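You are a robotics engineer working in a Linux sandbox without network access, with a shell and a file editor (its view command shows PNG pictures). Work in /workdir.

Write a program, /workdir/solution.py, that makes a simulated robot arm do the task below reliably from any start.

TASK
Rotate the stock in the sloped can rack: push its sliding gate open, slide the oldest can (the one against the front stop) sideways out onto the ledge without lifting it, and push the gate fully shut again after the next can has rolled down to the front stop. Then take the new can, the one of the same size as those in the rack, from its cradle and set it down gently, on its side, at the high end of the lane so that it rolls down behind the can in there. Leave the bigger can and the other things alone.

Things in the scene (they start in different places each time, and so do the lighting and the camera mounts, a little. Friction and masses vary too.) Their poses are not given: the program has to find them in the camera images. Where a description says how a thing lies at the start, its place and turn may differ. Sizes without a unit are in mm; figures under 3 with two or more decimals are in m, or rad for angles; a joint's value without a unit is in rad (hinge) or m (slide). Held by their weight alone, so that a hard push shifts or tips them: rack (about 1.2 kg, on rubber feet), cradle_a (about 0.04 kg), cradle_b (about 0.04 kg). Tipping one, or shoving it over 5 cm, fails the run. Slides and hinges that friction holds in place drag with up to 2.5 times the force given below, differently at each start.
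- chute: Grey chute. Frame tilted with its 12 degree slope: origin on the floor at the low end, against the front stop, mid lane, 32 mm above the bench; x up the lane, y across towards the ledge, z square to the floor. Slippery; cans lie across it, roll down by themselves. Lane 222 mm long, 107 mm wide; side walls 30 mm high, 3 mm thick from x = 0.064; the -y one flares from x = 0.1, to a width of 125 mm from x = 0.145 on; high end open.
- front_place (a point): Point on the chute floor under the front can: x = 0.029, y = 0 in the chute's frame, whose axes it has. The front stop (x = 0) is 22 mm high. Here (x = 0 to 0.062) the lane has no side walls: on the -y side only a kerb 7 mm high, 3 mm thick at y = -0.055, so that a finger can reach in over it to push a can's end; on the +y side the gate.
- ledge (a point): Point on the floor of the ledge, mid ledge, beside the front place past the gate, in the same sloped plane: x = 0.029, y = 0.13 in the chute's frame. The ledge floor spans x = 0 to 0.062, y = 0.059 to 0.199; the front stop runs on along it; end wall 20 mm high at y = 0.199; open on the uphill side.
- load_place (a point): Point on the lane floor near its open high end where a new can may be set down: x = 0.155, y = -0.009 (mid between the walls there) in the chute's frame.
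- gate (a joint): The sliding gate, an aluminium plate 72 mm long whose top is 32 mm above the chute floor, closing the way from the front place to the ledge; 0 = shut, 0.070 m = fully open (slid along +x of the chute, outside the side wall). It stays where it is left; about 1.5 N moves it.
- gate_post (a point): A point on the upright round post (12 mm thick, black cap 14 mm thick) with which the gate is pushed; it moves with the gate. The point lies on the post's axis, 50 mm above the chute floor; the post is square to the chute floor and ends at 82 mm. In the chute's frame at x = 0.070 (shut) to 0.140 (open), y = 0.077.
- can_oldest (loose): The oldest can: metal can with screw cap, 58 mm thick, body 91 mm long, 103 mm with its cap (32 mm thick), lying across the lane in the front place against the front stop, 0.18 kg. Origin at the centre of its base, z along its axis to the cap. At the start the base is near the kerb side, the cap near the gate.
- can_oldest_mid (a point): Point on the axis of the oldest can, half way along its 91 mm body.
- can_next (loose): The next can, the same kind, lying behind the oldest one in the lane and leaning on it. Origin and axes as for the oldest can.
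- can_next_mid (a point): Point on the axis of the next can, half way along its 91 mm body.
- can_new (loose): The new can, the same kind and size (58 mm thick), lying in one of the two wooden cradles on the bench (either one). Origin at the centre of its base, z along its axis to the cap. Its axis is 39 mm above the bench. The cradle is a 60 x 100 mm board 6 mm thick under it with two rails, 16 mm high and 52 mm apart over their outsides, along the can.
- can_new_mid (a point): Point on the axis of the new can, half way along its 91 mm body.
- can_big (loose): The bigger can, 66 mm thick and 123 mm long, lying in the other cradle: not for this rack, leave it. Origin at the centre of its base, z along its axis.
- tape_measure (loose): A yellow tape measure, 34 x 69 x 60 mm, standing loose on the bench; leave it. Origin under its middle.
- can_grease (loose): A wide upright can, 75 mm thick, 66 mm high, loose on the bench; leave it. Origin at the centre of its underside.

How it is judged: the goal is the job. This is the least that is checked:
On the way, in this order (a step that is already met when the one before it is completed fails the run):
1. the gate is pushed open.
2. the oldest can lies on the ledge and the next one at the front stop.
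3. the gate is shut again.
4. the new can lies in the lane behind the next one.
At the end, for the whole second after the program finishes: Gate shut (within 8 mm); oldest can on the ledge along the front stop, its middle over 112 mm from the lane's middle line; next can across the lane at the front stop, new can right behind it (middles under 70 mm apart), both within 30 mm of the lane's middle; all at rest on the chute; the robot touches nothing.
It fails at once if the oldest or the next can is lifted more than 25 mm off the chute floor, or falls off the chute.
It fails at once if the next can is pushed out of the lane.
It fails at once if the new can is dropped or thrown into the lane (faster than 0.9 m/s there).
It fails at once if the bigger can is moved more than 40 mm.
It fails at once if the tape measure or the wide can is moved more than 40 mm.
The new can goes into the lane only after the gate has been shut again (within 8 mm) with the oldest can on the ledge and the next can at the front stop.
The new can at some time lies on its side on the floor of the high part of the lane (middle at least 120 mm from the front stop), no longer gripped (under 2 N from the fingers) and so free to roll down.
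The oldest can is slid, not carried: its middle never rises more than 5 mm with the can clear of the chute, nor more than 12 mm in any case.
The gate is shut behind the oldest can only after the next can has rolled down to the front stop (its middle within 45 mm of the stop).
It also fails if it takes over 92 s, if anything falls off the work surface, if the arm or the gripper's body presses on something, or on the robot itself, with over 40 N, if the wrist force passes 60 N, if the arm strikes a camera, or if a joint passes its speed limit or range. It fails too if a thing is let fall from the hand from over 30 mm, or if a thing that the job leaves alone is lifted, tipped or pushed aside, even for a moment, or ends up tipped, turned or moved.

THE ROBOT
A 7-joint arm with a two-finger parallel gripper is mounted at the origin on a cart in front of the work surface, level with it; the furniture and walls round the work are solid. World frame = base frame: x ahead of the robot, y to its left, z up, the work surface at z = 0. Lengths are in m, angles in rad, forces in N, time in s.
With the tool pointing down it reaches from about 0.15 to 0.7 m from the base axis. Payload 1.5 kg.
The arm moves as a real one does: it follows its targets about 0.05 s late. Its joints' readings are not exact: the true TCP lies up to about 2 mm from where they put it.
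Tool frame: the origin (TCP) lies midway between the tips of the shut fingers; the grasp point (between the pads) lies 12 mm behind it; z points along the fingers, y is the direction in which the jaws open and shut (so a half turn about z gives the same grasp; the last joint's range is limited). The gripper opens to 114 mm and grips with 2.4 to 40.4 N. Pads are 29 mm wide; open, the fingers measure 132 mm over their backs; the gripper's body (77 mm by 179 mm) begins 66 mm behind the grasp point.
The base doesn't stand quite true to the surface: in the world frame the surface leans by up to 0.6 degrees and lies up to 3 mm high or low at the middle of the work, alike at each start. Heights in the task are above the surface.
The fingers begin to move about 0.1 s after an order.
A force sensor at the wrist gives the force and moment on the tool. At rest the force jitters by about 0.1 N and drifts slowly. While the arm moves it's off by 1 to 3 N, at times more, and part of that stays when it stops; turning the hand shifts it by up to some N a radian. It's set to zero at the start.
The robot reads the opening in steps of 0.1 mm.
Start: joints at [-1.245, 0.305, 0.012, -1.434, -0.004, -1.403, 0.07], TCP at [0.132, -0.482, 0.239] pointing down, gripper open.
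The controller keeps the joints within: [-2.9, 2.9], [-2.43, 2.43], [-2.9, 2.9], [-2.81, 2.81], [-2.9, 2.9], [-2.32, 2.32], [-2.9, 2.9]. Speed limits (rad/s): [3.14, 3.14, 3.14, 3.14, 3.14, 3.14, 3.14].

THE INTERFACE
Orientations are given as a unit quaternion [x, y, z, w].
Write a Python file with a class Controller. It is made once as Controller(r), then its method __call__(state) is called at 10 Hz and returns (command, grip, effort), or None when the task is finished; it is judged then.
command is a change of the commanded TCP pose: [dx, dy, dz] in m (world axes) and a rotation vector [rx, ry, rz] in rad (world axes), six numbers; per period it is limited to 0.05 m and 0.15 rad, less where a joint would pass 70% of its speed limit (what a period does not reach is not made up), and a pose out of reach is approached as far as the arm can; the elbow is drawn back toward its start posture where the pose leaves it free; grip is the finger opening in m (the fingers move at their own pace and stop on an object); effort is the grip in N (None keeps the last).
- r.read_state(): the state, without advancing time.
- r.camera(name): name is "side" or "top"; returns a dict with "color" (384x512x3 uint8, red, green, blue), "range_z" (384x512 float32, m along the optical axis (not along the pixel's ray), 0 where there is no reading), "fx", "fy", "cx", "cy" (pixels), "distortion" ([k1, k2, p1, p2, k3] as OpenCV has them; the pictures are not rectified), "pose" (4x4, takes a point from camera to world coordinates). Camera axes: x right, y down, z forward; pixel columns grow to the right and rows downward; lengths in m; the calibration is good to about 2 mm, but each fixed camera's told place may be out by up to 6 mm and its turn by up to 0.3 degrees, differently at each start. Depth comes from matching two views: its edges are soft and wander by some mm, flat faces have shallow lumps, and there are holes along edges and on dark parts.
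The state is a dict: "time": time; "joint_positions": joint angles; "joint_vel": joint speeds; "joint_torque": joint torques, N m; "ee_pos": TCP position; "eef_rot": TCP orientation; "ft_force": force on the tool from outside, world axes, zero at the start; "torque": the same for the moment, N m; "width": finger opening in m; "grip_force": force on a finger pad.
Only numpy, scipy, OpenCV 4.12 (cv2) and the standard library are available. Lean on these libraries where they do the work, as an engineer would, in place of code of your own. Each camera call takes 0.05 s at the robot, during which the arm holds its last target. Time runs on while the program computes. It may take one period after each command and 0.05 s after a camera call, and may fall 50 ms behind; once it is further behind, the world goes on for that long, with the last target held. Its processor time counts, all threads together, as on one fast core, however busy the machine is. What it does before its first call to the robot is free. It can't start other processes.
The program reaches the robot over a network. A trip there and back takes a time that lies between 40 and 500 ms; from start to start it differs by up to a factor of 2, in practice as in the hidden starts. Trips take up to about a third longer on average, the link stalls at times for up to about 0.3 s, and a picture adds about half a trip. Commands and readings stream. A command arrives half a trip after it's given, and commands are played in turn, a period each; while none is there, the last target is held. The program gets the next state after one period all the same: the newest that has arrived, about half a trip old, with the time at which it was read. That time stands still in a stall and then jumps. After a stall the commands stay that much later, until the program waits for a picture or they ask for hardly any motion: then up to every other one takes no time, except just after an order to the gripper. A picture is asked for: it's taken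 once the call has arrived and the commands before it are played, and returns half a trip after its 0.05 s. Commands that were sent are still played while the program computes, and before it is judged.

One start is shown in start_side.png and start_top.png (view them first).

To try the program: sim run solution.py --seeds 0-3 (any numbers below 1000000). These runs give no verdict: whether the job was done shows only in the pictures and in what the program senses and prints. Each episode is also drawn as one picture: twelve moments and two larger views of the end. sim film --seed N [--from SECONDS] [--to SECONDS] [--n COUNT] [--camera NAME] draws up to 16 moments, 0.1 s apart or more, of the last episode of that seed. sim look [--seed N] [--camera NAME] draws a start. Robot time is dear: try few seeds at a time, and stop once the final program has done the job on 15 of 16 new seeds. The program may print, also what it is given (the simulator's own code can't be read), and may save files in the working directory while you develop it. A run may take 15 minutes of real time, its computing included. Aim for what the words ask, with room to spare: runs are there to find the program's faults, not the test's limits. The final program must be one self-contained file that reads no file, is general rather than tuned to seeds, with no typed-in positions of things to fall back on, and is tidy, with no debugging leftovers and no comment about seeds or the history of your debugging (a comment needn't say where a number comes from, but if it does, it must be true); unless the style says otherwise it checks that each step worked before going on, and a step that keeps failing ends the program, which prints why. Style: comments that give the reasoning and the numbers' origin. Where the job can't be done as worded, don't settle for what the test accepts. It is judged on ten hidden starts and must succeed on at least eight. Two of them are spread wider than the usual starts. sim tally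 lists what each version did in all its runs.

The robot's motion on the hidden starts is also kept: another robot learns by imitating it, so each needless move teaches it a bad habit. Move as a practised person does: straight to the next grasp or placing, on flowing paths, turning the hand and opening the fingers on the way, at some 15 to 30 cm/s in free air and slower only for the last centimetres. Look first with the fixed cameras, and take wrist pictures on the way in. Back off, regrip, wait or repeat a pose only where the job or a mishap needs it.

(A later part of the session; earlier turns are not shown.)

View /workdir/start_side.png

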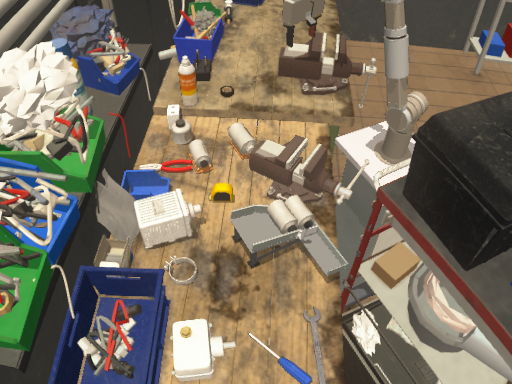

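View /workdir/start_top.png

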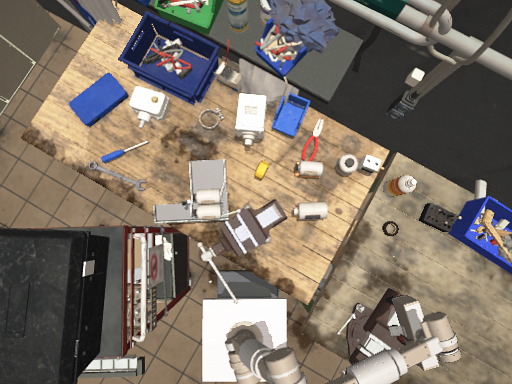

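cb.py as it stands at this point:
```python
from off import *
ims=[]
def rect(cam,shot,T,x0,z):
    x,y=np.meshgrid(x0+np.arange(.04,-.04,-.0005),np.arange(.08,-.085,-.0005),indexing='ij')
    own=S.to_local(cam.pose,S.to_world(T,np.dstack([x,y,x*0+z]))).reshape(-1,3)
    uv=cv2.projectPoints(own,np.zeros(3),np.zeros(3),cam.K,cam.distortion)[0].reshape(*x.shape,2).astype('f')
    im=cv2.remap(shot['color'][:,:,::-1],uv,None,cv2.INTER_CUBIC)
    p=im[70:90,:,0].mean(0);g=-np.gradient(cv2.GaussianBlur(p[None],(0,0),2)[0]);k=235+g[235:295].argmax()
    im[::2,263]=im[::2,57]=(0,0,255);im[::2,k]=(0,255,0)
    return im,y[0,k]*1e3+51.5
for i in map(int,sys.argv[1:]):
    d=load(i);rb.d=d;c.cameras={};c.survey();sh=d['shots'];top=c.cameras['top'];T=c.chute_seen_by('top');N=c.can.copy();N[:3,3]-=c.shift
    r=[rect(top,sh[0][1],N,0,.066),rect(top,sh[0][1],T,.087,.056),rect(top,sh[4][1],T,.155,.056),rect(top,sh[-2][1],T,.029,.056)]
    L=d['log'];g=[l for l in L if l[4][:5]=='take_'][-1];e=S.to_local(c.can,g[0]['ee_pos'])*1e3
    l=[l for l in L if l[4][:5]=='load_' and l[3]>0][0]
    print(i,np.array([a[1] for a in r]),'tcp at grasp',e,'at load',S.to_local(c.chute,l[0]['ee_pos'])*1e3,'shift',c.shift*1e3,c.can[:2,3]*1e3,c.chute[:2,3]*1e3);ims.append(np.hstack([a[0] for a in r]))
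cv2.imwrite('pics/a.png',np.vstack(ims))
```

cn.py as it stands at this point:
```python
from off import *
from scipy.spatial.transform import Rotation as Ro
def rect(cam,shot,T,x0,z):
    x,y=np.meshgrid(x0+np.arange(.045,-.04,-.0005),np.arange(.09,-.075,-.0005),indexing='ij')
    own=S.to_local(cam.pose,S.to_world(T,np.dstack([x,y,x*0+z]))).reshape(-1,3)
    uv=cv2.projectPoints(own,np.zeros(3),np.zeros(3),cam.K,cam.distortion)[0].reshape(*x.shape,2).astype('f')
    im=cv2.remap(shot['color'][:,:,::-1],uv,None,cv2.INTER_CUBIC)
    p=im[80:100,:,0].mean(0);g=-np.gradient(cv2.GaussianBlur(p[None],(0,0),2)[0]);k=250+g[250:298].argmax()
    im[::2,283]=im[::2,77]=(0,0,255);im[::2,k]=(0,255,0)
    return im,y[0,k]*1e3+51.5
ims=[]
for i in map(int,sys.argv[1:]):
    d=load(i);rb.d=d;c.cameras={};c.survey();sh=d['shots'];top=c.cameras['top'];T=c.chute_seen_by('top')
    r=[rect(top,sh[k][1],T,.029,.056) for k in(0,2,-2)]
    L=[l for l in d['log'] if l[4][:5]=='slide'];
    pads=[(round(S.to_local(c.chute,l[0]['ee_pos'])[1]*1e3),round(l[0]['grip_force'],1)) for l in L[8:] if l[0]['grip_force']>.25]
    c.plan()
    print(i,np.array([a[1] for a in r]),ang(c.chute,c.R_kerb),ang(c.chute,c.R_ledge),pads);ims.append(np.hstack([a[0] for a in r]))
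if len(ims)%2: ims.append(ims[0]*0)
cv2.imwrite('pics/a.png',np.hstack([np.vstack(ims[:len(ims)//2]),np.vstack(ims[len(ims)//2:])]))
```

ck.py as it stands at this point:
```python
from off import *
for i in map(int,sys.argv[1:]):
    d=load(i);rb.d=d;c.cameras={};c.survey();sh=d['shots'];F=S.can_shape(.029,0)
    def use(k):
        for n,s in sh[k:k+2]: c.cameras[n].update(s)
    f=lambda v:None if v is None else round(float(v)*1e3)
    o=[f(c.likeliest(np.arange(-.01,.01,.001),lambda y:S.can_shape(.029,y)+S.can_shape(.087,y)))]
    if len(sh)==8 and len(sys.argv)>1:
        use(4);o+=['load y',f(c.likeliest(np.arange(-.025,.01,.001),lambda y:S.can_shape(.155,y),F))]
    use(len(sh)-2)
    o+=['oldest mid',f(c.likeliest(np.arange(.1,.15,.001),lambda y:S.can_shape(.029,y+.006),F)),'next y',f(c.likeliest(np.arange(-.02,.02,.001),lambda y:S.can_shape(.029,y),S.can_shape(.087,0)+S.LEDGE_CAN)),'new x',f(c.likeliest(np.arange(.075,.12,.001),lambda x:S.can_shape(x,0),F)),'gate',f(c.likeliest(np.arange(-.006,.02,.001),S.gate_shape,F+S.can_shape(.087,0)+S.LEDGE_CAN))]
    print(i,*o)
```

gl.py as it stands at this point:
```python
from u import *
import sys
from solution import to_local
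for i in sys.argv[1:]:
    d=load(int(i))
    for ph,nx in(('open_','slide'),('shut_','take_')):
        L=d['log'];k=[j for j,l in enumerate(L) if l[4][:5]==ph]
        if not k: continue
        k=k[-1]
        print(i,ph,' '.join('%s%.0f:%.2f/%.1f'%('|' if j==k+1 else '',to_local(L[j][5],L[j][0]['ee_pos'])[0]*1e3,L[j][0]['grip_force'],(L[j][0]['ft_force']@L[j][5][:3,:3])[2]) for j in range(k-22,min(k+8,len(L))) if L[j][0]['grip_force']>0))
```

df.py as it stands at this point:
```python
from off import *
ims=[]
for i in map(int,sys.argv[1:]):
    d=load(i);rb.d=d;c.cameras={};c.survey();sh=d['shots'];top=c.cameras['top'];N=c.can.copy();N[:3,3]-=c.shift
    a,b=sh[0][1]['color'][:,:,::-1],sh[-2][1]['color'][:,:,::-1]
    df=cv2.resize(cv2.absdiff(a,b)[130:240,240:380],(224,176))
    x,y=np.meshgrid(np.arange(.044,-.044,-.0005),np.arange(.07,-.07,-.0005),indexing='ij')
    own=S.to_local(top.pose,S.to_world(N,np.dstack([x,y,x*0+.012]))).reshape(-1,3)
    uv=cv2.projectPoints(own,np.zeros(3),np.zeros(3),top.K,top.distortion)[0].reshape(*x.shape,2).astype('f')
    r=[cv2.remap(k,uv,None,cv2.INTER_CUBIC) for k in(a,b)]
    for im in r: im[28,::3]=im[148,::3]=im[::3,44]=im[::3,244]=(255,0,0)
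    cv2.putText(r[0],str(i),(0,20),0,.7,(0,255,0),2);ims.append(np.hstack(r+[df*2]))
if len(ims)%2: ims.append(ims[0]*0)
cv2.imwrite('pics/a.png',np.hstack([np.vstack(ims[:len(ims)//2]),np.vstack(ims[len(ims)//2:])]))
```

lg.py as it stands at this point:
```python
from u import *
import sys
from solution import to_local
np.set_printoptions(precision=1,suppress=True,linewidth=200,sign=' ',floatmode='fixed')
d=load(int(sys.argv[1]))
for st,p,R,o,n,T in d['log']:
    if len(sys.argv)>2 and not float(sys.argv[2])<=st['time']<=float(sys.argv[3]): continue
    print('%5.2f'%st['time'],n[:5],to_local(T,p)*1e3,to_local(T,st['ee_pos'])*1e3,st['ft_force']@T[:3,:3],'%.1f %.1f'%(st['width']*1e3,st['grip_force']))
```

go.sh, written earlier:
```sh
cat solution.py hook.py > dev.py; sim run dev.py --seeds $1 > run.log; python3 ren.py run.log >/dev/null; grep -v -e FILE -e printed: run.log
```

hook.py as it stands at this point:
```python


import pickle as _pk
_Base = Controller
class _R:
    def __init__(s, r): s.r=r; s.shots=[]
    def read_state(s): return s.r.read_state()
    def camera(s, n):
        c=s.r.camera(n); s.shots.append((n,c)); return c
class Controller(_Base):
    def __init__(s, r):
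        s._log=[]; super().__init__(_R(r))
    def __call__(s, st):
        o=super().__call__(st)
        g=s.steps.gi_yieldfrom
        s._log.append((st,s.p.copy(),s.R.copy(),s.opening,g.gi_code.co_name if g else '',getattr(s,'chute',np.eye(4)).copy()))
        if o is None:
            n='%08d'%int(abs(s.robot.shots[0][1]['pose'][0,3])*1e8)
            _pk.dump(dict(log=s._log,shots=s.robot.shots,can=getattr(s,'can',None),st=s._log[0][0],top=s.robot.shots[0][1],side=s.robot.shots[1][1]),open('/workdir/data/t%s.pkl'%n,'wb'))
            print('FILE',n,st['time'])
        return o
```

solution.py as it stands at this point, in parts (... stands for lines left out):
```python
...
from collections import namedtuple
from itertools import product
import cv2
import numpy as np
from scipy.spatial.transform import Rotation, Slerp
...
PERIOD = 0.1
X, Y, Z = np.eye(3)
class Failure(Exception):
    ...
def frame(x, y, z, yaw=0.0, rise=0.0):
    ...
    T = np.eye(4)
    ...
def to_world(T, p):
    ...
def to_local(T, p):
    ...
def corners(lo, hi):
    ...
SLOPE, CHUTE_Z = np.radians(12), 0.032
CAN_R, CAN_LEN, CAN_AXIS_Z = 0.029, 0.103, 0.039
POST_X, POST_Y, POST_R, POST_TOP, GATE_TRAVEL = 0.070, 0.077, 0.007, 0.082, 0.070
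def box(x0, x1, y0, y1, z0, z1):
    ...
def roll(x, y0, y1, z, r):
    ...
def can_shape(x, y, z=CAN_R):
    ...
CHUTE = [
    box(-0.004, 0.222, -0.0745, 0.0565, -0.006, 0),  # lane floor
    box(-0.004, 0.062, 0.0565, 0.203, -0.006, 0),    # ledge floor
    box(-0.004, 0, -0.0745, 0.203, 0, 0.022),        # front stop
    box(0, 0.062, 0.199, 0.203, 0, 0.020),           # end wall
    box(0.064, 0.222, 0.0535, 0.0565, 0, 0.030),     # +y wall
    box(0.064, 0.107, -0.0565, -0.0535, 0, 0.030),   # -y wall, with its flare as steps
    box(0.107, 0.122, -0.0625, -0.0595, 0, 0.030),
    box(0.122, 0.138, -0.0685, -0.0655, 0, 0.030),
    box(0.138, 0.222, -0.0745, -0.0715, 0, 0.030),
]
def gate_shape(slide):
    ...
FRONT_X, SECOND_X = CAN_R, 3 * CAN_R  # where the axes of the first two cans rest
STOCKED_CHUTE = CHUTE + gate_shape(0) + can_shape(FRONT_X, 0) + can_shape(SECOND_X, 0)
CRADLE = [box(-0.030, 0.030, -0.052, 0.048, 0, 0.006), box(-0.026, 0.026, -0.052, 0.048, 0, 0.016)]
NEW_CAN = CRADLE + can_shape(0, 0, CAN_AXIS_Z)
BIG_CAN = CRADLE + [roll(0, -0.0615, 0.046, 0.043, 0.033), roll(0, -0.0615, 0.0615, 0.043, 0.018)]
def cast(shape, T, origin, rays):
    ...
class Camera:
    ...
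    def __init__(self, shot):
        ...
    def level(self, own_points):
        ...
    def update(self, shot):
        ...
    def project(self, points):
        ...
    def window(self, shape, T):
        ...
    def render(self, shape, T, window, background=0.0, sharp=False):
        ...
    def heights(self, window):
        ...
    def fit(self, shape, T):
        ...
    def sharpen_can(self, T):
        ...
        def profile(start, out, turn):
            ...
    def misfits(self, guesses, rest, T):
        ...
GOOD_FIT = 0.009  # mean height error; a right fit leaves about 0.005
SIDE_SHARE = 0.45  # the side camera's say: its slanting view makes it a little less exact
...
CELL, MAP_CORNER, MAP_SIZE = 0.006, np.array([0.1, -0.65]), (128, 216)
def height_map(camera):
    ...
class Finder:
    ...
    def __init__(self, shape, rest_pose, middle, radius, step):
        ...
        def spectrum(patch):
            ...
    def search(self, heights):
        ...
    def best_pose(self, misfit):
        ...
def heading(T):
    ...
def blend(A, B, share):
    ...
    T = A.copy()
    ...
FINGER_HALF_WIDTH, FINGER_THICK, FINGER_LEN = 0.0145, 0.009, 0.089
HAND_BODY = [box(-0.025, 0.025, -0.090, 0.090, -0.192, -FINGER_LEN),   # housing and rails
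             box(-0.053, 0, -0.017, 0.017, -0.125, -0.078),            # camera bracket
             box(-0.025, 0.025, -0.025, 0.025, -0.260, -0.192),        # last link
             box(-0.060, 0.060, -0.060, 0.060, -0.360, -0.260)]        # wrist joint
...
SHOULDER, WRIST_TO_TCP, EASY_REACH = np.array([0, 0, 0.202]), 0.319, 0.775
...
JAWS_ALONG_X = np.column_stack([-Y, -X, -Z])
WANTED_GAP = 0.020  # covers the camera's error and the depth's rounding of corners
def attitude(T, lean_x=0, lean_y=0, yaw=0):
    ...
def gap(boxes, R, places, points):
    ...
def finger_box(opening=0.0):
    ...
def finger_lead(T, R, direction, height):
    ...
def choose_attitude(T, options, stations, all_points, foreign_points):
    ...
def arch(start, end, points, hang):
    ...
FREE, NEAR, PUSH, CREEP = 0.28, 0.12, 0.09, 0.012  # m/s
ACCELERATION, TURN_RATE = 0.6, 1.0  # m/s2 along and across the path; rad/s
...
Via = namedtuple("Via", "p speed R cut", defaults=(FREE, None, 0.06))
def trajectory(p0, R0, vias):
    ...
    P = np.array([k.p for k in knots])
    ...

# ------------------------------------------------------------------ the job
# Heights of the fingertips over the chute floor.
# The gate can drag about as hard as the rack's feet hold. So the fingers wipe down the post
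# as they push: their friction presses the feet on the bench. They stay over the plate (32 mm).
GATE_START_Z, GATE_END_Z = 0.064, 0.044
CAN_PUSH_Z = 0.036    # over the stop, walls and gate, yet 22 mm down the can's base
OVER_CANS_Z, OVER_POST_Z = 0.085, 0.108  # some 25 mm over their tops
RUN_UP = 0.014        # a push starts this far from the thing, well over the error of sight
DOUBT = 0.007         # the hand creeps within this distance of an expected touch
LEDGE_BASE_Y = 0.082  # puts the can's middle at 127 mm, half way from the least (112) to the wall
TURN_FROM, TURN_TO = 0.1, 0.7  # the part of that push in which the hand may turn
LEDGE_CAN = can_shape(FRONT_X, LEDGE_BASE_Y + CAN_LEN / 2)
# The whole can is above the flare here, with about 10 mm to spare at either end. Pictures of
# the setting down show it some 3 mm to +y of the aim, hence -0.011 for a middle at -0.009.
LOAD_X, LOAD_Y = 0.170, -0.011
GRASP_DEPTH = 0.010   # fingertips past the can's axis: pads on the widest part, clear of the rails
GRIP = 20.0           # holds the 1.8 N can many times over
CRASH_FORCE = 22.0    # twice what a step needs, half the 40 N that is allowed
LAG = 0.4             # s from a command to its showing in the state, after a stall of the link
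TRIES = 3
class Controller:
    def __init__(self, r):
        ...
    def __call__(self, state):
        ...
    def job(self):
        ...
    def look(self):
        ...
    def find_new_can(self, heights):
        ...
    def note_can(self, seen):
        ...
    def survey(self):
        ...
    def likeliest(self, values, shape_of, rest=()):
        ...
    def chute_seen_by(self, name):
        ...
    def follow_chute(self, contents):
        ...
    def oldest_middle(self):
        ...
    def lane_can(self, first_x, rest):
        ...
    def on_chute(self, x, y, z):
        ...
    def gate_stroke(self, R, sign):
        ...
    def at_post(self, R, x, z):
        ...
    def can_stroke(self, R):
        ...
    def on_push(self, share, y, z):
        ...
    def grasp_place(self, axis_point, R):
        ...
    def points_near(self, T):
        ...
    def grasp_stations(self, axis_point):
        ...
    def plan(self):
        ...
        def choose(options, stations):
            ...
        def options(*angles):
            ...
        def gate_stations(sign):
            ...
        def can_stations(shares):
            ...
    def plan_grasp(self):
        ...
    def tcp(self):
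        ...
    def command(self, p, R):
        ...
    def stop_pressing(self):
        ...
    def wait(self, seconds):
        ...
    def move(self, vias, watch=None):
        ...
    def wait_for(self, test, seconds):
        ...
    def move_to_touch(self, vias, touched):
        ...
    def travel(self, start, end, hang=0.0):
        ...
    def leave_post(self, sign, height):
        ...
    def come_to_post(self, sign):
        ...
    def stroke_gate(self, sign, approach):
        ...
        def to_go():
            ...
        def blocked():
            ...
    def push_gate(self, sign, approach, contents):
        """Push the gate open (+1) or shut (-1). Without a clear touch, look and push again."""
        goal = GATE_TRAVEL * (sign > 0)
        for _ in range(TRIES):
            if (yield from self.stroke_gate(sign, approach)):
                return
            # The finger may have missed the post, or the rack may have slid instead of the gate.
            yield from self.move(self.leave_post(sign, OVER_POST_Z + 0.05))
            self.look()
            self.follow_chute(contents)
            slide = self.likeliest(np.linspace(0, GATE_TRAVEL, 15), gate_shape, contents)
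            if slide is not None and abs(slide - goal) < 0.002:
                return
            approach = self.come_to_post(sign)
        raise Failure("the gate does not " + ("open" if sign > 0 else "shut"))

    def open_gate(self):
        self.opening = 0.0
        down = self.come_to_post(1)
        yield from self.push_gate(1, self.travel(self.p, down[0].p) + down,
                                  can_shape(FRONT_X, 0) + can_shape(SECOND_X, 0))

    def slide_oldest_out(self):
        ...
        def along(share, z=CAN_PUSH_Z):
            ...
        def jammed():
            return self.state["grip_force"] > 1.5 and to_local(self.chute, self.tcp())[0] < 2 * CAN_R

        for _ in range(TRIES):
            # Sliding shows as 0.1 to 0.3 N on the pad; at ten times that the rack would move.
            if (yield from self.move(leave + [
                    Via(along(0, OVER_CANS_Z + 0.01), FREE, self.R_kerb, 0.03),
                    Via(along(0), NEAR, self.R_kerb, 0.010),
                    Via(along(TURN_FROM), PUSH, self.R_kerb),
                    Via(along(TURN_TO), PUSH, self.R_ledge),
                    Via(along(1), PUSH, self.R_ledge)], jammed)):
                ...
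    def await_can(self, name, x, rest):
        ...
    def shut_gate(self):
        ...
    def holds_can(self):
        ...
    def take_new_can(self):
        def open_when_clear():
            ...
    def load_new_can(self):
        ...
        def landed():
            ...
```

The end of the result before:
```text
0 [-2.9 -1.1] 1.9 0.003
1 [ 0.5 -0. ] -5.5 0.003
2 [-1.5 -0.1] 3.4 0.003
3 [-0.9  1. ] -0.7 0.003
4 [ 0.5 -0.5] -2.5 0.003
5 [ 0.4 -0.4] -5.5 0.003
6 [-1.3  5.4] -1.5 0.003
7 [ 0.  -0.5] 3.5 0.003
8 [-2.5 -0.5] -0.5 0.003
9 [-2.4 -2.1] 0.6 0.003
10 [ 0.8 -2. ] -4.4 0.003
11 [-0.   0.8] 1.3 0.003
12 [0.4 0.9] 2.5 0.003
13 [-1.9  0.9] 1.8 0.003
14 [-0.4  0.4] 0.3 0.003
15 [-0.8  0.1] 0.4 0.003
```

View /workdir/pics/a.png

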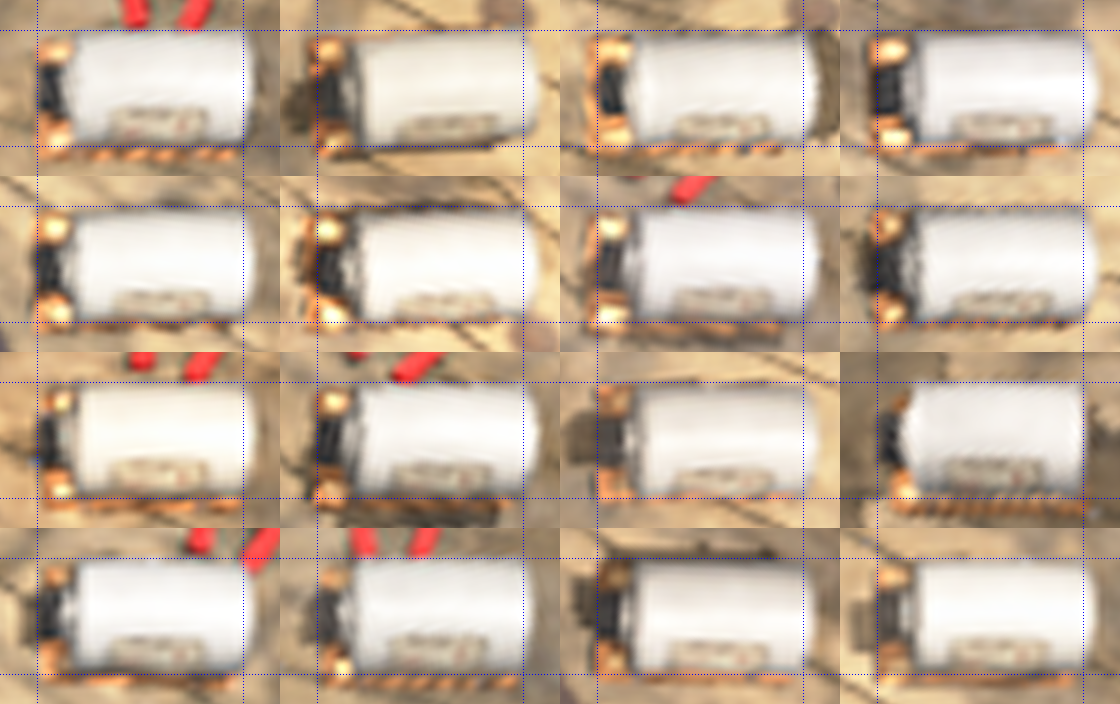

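```bash
cd /workdir; bash go.sh 10-15 rel.py | grep -v drawn; sed -i 's/T,.155,.056/T,.17,.056/' cb.py; python3 cb.py 10 11 12 13 14 15;python3 cn.py 10 11 12 13 14 15; python3 ck.py 10 11 12 13 14 15; python3 gl.py 10 11 12 13 14 15 | grep shut; python3 df.py 10 11 12 13 14 15;  sim tally | tail -2; python3 lg.py 12 17.5 19
```

View /workdir/pics/a.png

```text
seed 10: ran (26.66 s, 0.06 s of it while the program computed)
  peaks (forces smoothed over 0.04 s; joint_speed as a share of its limit): {'wrist_N': 9.85, 'joint_speed': 0.35}
    Stock rotated.
seed 11: ran (25.01 s, 0.06 s of it while the program computed)
  peaks (forces smoothed over 0.04 s; joint_speed as a share of its limit): {'wrist_N': 13.53, 'joint_speed': 0.32}
    Stock rotated.
seed 12: ran (26.06 s, 0.06 s of it while the program computed)
  peaks (forces smoothed over 0.04 s; joint_speed as a share of its limit): {'wrist_N': 11.05, 'joint_speed': 0.35}
    Stock rotated.
seed 13: ran (27.17 s, 0.05 s of it while the program computed)
  peaks (forces smoothed over 0.04 s; joint_speed as a share of its limit): {'wrist_N': 9.84, 'joint_speed': 0.27}
    Stock rotated.
seed 14: ran (26.37 s, 0.07 s of it while the program computed)
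  peaks (forces smoothed over 0.04 s; joint_speed as a share of its limit): {'wrist_N': 9.92, 'joint_speed': 0.3}
    Stock rotated.
seed 15: ran (25.77 s, 0.06 s of it while the program computed)
  peaks (forces smoothed over 0.04 s; joint_speed as a share of its limit): {'wrist_N': 13.24, 'joint_speed': 0.33}
    Stock rotated.
6 run
10 [-0.5  1.  -8.   2. ] tcp at grasp [-0.7 -0.7 27.9] at load [170.  -11.6  16.8] shift [-0.7  2.   0. ] [ 431.4 -302. ] [493.7 143.8]
11 [ -0.    2.5 -10.   10. ] tcp at grasp [-0.8  0.3 28.3] at load [170.  -10.4  18.5] shift [ 4.5 -2.1  0. ] [ 700.7 -138. ] [533.1 107.7]
12 [-0.5  2.  -9.   4.5] tcp at grasp [ 3.2 -0.4 28.8] at load [172.6 -11.2  18.2] shift [ 0.7 -1.1  0. ] [ 647.  -198.5] [448.2 182.1]
13 [ -0.5 -12.   -7.5   4. ] tcp at grasp [-3.  -0.8 28.5] at load [167.3 -10.9  18.9] shift [ 1.2 -2.4  0. ] [ 650.9 -247.6] [507.9 235.6]
14 [-0.5  1.  -7.   4. ] tcp at grasp [-1.6 -0.5 28.5] at load [168.7 -11.4  18.6] shift [ 2.7 -6.5  0. ] [ 540.2 -203.4] [494.7 173.6]
15 [-0.5  2.  -9.   4. ] tcp at grasp [-3.  -0.8 28.8] at load [166.9 -11.4  19. ] shift [-2.9  0.6  0. ] [ 608.3 -225.5] [511.8 199.8]
10 [-0.   3.5  2. ] (20 0 0) (6 0 0) [(44, 0.4)]
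11 [ 2.5 11.  10. ] (6 0 -30) (6 0 0) [(-65, 0.3), (69, 0.8), (70, 0.3)]
12 [-0.   4.5  4.5] (6 10 -15) (12 0 0) [(41, 0.3)]
13 [-1.   3.5  4. ] (6 0 0) (12 0 0) []
14 [0.5 4.  4. ] (20 0 0) (6 0 0) [(34, 0.4), (43, 0.3)]
15 [-0.  4.  4.] (6 0 0) (6 0 0) []
10 0 load y -10 oldest mid 131 next y 2 new x 88 gate 1
11 2 load y -9 oldest mid 131 next y 10 new x 86 gate 0
12 1 load y -8 oldest mid 131 next y 6 new x 86 gate 1
13 1 load y -1 oldest mid 136 next y 7 new x 85 gate -2
14 1 load y -8 oldest mid 136 next y 5 new x 86 gate 1
15 0 load y -9 oldest mid 134 next y 6 new x 85 gate 3
10 shut_ 157:0.78/0.8 153:1.16/2.3 144:1.17/2.0 137:1.22/1.0 128:1.20/2.2 120:1.21/2.2 114:1.21/2.8 102:1.27/1.6 98:1.21/2.1 93:1.07/2.1 92:1.16/1.4 91:1.13/2.1 90:1.14/2.4 88:1.14/2.0 87:1.28/2.0 |87:1.95/2.5 87:2.64/2.9 87:3.18/2.9 86:1.48/-3.0
11 shut_ 155:1.37/1.7 152:1.79/1.8 144:1.62/3.9 136:1.55/4.3 128:1.66/3.4 121:1.70/3.2 111:1.70/3.7 102:1.67/3.8 97:1.68/3.5 95:1.62/4.0 92:1.65/4.1 92:1.66/3.4 89:1.64/3.1 88:1.63/3.7 87:1.65/3.6 85:1.64/3.4 85:2.04/3.5 |85:2.60/3.7 85:3.22/4.2 85:2.96/-1.1 84:0.72/-1.4
12 shut_ 157:1.09/1.5 152:1.39/3.1 145:1.35/3.6 135:1.23/1.7 131:1.45/3.4 121:1.33/2.4 113:1.35/2.2 105:1.35/2.4 97:1.25/2.1 95:1.26/2.5 95:1.27/3.0 93:1.28/2.8 92:1.27/3.2 91:1.28/2.8 89:1.27/2.8 88:1.28/2.5 88:1.67/3.3 |88:2.27/3.9 88:2.93/4.8 88:2.74/2.3 88:0.86/-2.1
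13 shut_ 152:1.30/0.7 145:1.19/2.2 136:1.24/1.9 128:1.24/2.2 118:1.15/3.1 111:1.27/3.2 102:1.27/1.8 94:1.23/2.1 92:1.16/1.4 90:1.18/0.8 90:1.17/1.2 90:1.17/1.2 86:1.05/1.1 86:1.18/1.6 85:1.17/2.1 83:1.17/1.9 82:1.52/2.0 |82:2.08/2.2 82:2.78/2.8 82:3.46/2.5 82:2.95/-2.7 81:0.59/-1.6
14 shut_ 152:1.34/1.2 145:1.25/1.9 137:1.27/2.7 128:1.28/2.3 120:1.35/1.4 112:1.31/2.6 103:1.30/2.0 95:1.29/1.6 92:1.21/2.3 91:1.22/1.6 90:1.22/2.3 88:1.23/2.0 87:1.22/1.8 85:1.22/2.2 84:1.22/1.6 83:1.50/2.5 |83:2.01/2.7 83:2.66/3.0 83:2.66/-3.0 83:0.48/-1.4
15 shut_ 151:1.27/1.4 144:1.13/2.7 135:1.20/2.4 126:1.22/2.9 118:1.24/2.3 109:1.24/2.0 100:1.19/3.2 94:1.19/2.5 91:1.18/2.3 89:1.16/2.5 88:1.17/2.4 86:1.15/2.4 85:1.16/2.4 83:1.16/2.2 82:1.16/2.3 82:1.52/2.7 |82:2.08/3.0 82:2.42/2.8 82:2.38/-4.6 82:0.49/-0.9
version 8, dev.py: 6 runs, on seeds 10-15; peak wrist force 14 N, highest fall 0 mm, largest shift of a thing to be left alone 4 mm
The program as it stands hasn't run.
17.58 take_ [ 229.5 -359.6  -48.9] [ 238.3 -359.4  -22.9] [ 0.2  0.3  0.1] 88.0 0.0
17.69 take_ [ 228.9 -359.6  -51.7] [ 235.4 -359.2  -35.6] [-0.4 -0.1  0.5] 88.0 0.0
17.78 take_ [ 228.9 -359.6  -51.7] [ 233.0 -358.9  -45.2] [-1.4 -0.4  0.2] 88.0 0.0
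17.89 take_ [ 228.9 -359.6  -51.7] [ 231.4 -358.8  -51.5] [-0.5 -0.1  0.2] 88.0 0.0
17.99 take_ [ 228.9 -359.6  -51.7] [ 231.4 -359.2  -52.3] [-0.1  0.2  0.8] 88.0 0.0
18.08 take_ [ 228.9 -359.6  -51.7] [ 231.4 -359.8  -52.3] [-0.7  0.1  0.1] 81.8 0.0
18.18 take_ [ 228.9 -359.6  -51.7] [ 231.4 -359.9  -52.3] [-0.4  0.1  0.1] 71.2 0.0
18.29 take_ [ 228.9 -359.6  -51.7] [ 232.0 -359.7  -52.5] [ 0.9  0.6 -0.2] 59.1 0.3
18.39 load_ [ 230.3 -359.7  -49.2] [ 231.4 -359.6  -52.4] [-0.2  0.1  1.0] 57.7 19.9
18.48 load_ [ 232.8 -360.1  -44.9] [ 231.4 -359.6  -52.5] [-0.1  0.3  1.5] 57.7 19.9
18.59 load_ [ 234.9 -360.3  -40.4] [ 231.2 -359.6  -52.4] [ 1.0 -0.3  0.3] 57.7 19.9
18.68 load_ [ 237.1 -360.4  -32.2] [ 228.6 -358.9  -50.5] [-0.8 -0.1 -2.4] 57.7 19.9
18.78 load_ [ 240.1 -360.4  -18.1] [ 232.4 -359.9  -46.8] [-0.3  0.8 -2.0] 57.7 19.9
18.88 load_ [ 244.0 -359.4    1.9] [ 235.1 -360.0  -41.3] [-0.7 -0.1 -2.2] 57.7 19.9
18.98 load_ [ 247.6 -355.2   24.2] [ 236.5 -359.9  -29.8] [-1.1  0.7 -3.0] 57.7 19.9
```

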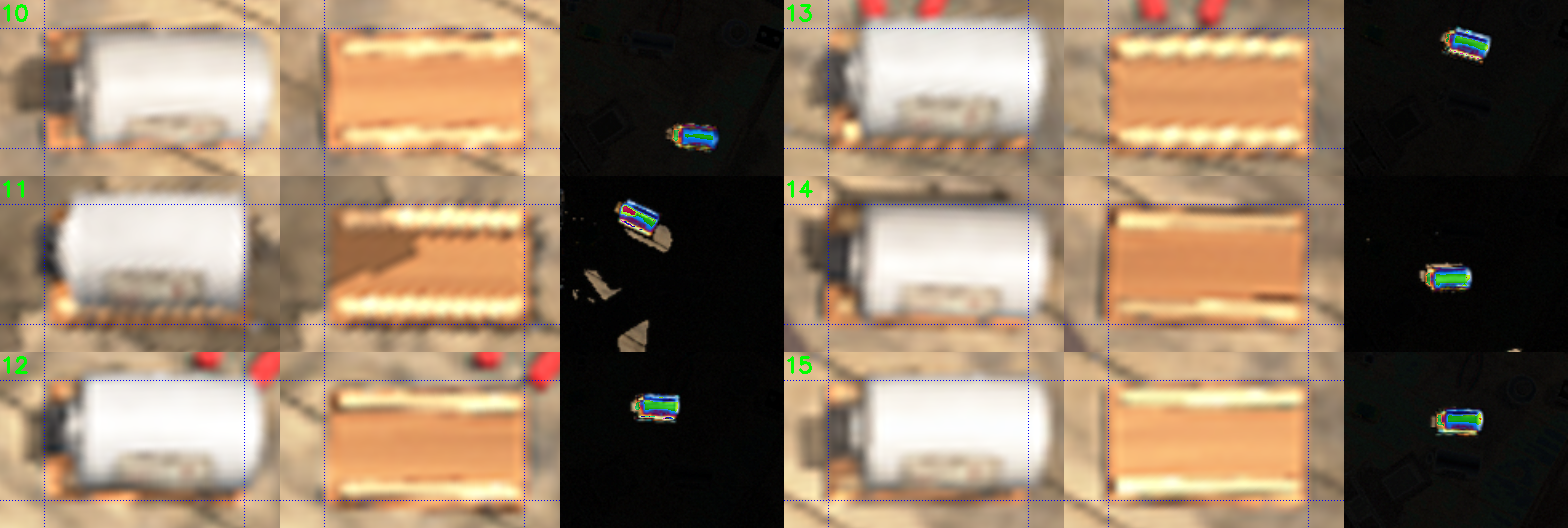

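```bash
cd /workdir; python3 - <<'E'
s=open('solution.py').read()
def rep(a,b,n=1):
    global s
    assert s.count(a)==n,(s.count(a),a); s=s.replace(a,b)
rep("OVER_CANS_Z, OVER_POST_Z =","OVER_CAP_Z = 0.048    # over a can's cap (45 mm), still 10 mm down its base\nOVER_CANS_Z, OVER_POST_Z =")
rep("0.082  # puts the can's middle at 127 mm, half way from the least (112) to the wall","0.083  # puts the can's middle at 128 mm, between the least (112) and the wall (141)")
rep('''                    Via(along(1), PUSH, self.R_ledge)], jammed)):''','''                    # The next can's cap would catch on the fingers and slew it, so they rise over it.
                    Via(along(0.87, OVER_CAP_Z), PUSH, self.R_ledge),
                    Via(along(1, OVER_CAP_Z), PUSH, self.R_ledge)], jammed)):''')
rep('''            approach = self.come_to_post(sign)
''','''            if sign < 0 and slide is not None and 0.02 < slide < 0.06:  # stuck at the front can's cap
                yield from self.nudge_front_can_back()
            approach = self.come_to_post(sign)
''')
rep('''    def open_gate(self):''','''    def nudge_front_can_back(self):
        """Reach over its cap and push the can by the shoulder (39 mm from its middle) to the kerb."""
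        R = self.R_ledge
        lead = finger_lead(self.chute, R, -Y, 2 * CAN_R - OVER_CAP_Z)
        start, end = 0.052 + lead, 0.033 + lead
        yield from self.move([Via(self.on_chute(FRONT_X, start, OVER_POST_Z), FREE, R, 0.02),
                              Via(self.on_chute(FRONT_X, start, OVER_CAP_Z), NEAR, R, 0.003),
                              Via(self.on_chute(FRONT_X, end, OVER_CAP_Z), 2 * CREEP, R)],
                             lambda: self.state["grip_force"] > 1.0)
        yield from self.move([Via(self.on_chute(FRONT_X, start - 0.008, OVER_CAP_Z + 0.005), NEAR, R),
                              Via(self.on_chute(FRONT_X, start - 0.008, OVER_POST_Z + 0.01), FREE, R)])

    def open_gate(self):''')
open('solution.py','w').write(s)
E
cat > half.py <<'E'

class Controller(Controller):
    def job(s):
        s.survey(); s.plan()
        yield from s.open_gate()
        yield from s.slide_oldest_out()
E
sed -i 's/o=super().__call__(st)/o=_Base.__call__(s,st)/; s/super().__init__(_R(r))/_Base.__init__(s,_R(r))/' hook.py
bash go.sh 7-12 half.py | grep -v drawn; python3 cn.py 7 8 9 10 11 12;python3 ck.py 7 8 9 10 11 12
```

View /workdir/pics/a.png

```text
seed 7: ran (13.37 s, 0.06 s of it while the program computed)
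  peaks (forces smoothed over 0.04 s; joint_speed as a share of its limit): {'wrist_N': 11.36, 'joint_speed': 0.38}
seed 8: ran (13.08 s, 0.11 s of it while the program computed)
  peaks (forces smoothed over 0.04 s; joint_speed as a share of its limit): {'wrist_N': 14.44, 'joint_speed': 0.41}
seed 9: ran (13.17 s, 0.07 s of it while the program computed)
  peaks (forces smoothed over 0.04 s; joint_speed as a share of its limit): {'wrist_N': 10.27, 'joint_speed': 0.34}
seed 10: ran (13.31 s, 0.06 s of it while the program computed)
  peaks (forces smoothed over 0.04 s; joint_speed as a share of its limit): {'wrist_N': 9.85, 'joint_speed': 0.35}
seed 11: ran (13.27 s, 0.06 s of it while the program computed)
  peaks (forces smoothed over 0.04 s; joint_speed as a share of its limit): {'wrist_N': 13.52, 'joint_speed': 0.34}
seed 12: ran (13.61 s, 0.06 s of it while the program computed)
  peaks (forces smoothed over 0.04 s; joint_speed as a share of its limit): {'wrist_N': 11.05, 'joint_speed': 0.35}
6 run
7 [-1.  9.  9.] (6 0 -15) (6 0 0) [(-67, 0.3)]
8 [-1.  7.  7.] (36 0 0) (12 0 0) [(40, 0.3)]
9 [-1.   6.5  6.5] (6 0 0) (6 0 0) []
10 [-0.  11.5 11.5] (20 0 0) (6 0 0) []
11 [ 2.5 11.  11. ] (6 0 -30) (6 0 0) []
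12 [-0.  10.5 10.5] (6 10 -15) (12 0 0) [(-74, 0.9)]
7 0 oldest mid 135 next y 8 new x None gate None
8 -1 oldest mid 130 next y 7 new x None gate None
9 1 oldest mid 137 next y 7 new x None gate None
10 0 oldest mid 136 next y 8 new x None gate None
11 2 oldest mid 131 next y 8 new x None gate None
12 1 oldest mid 134 next y 11 new x None gate None
```

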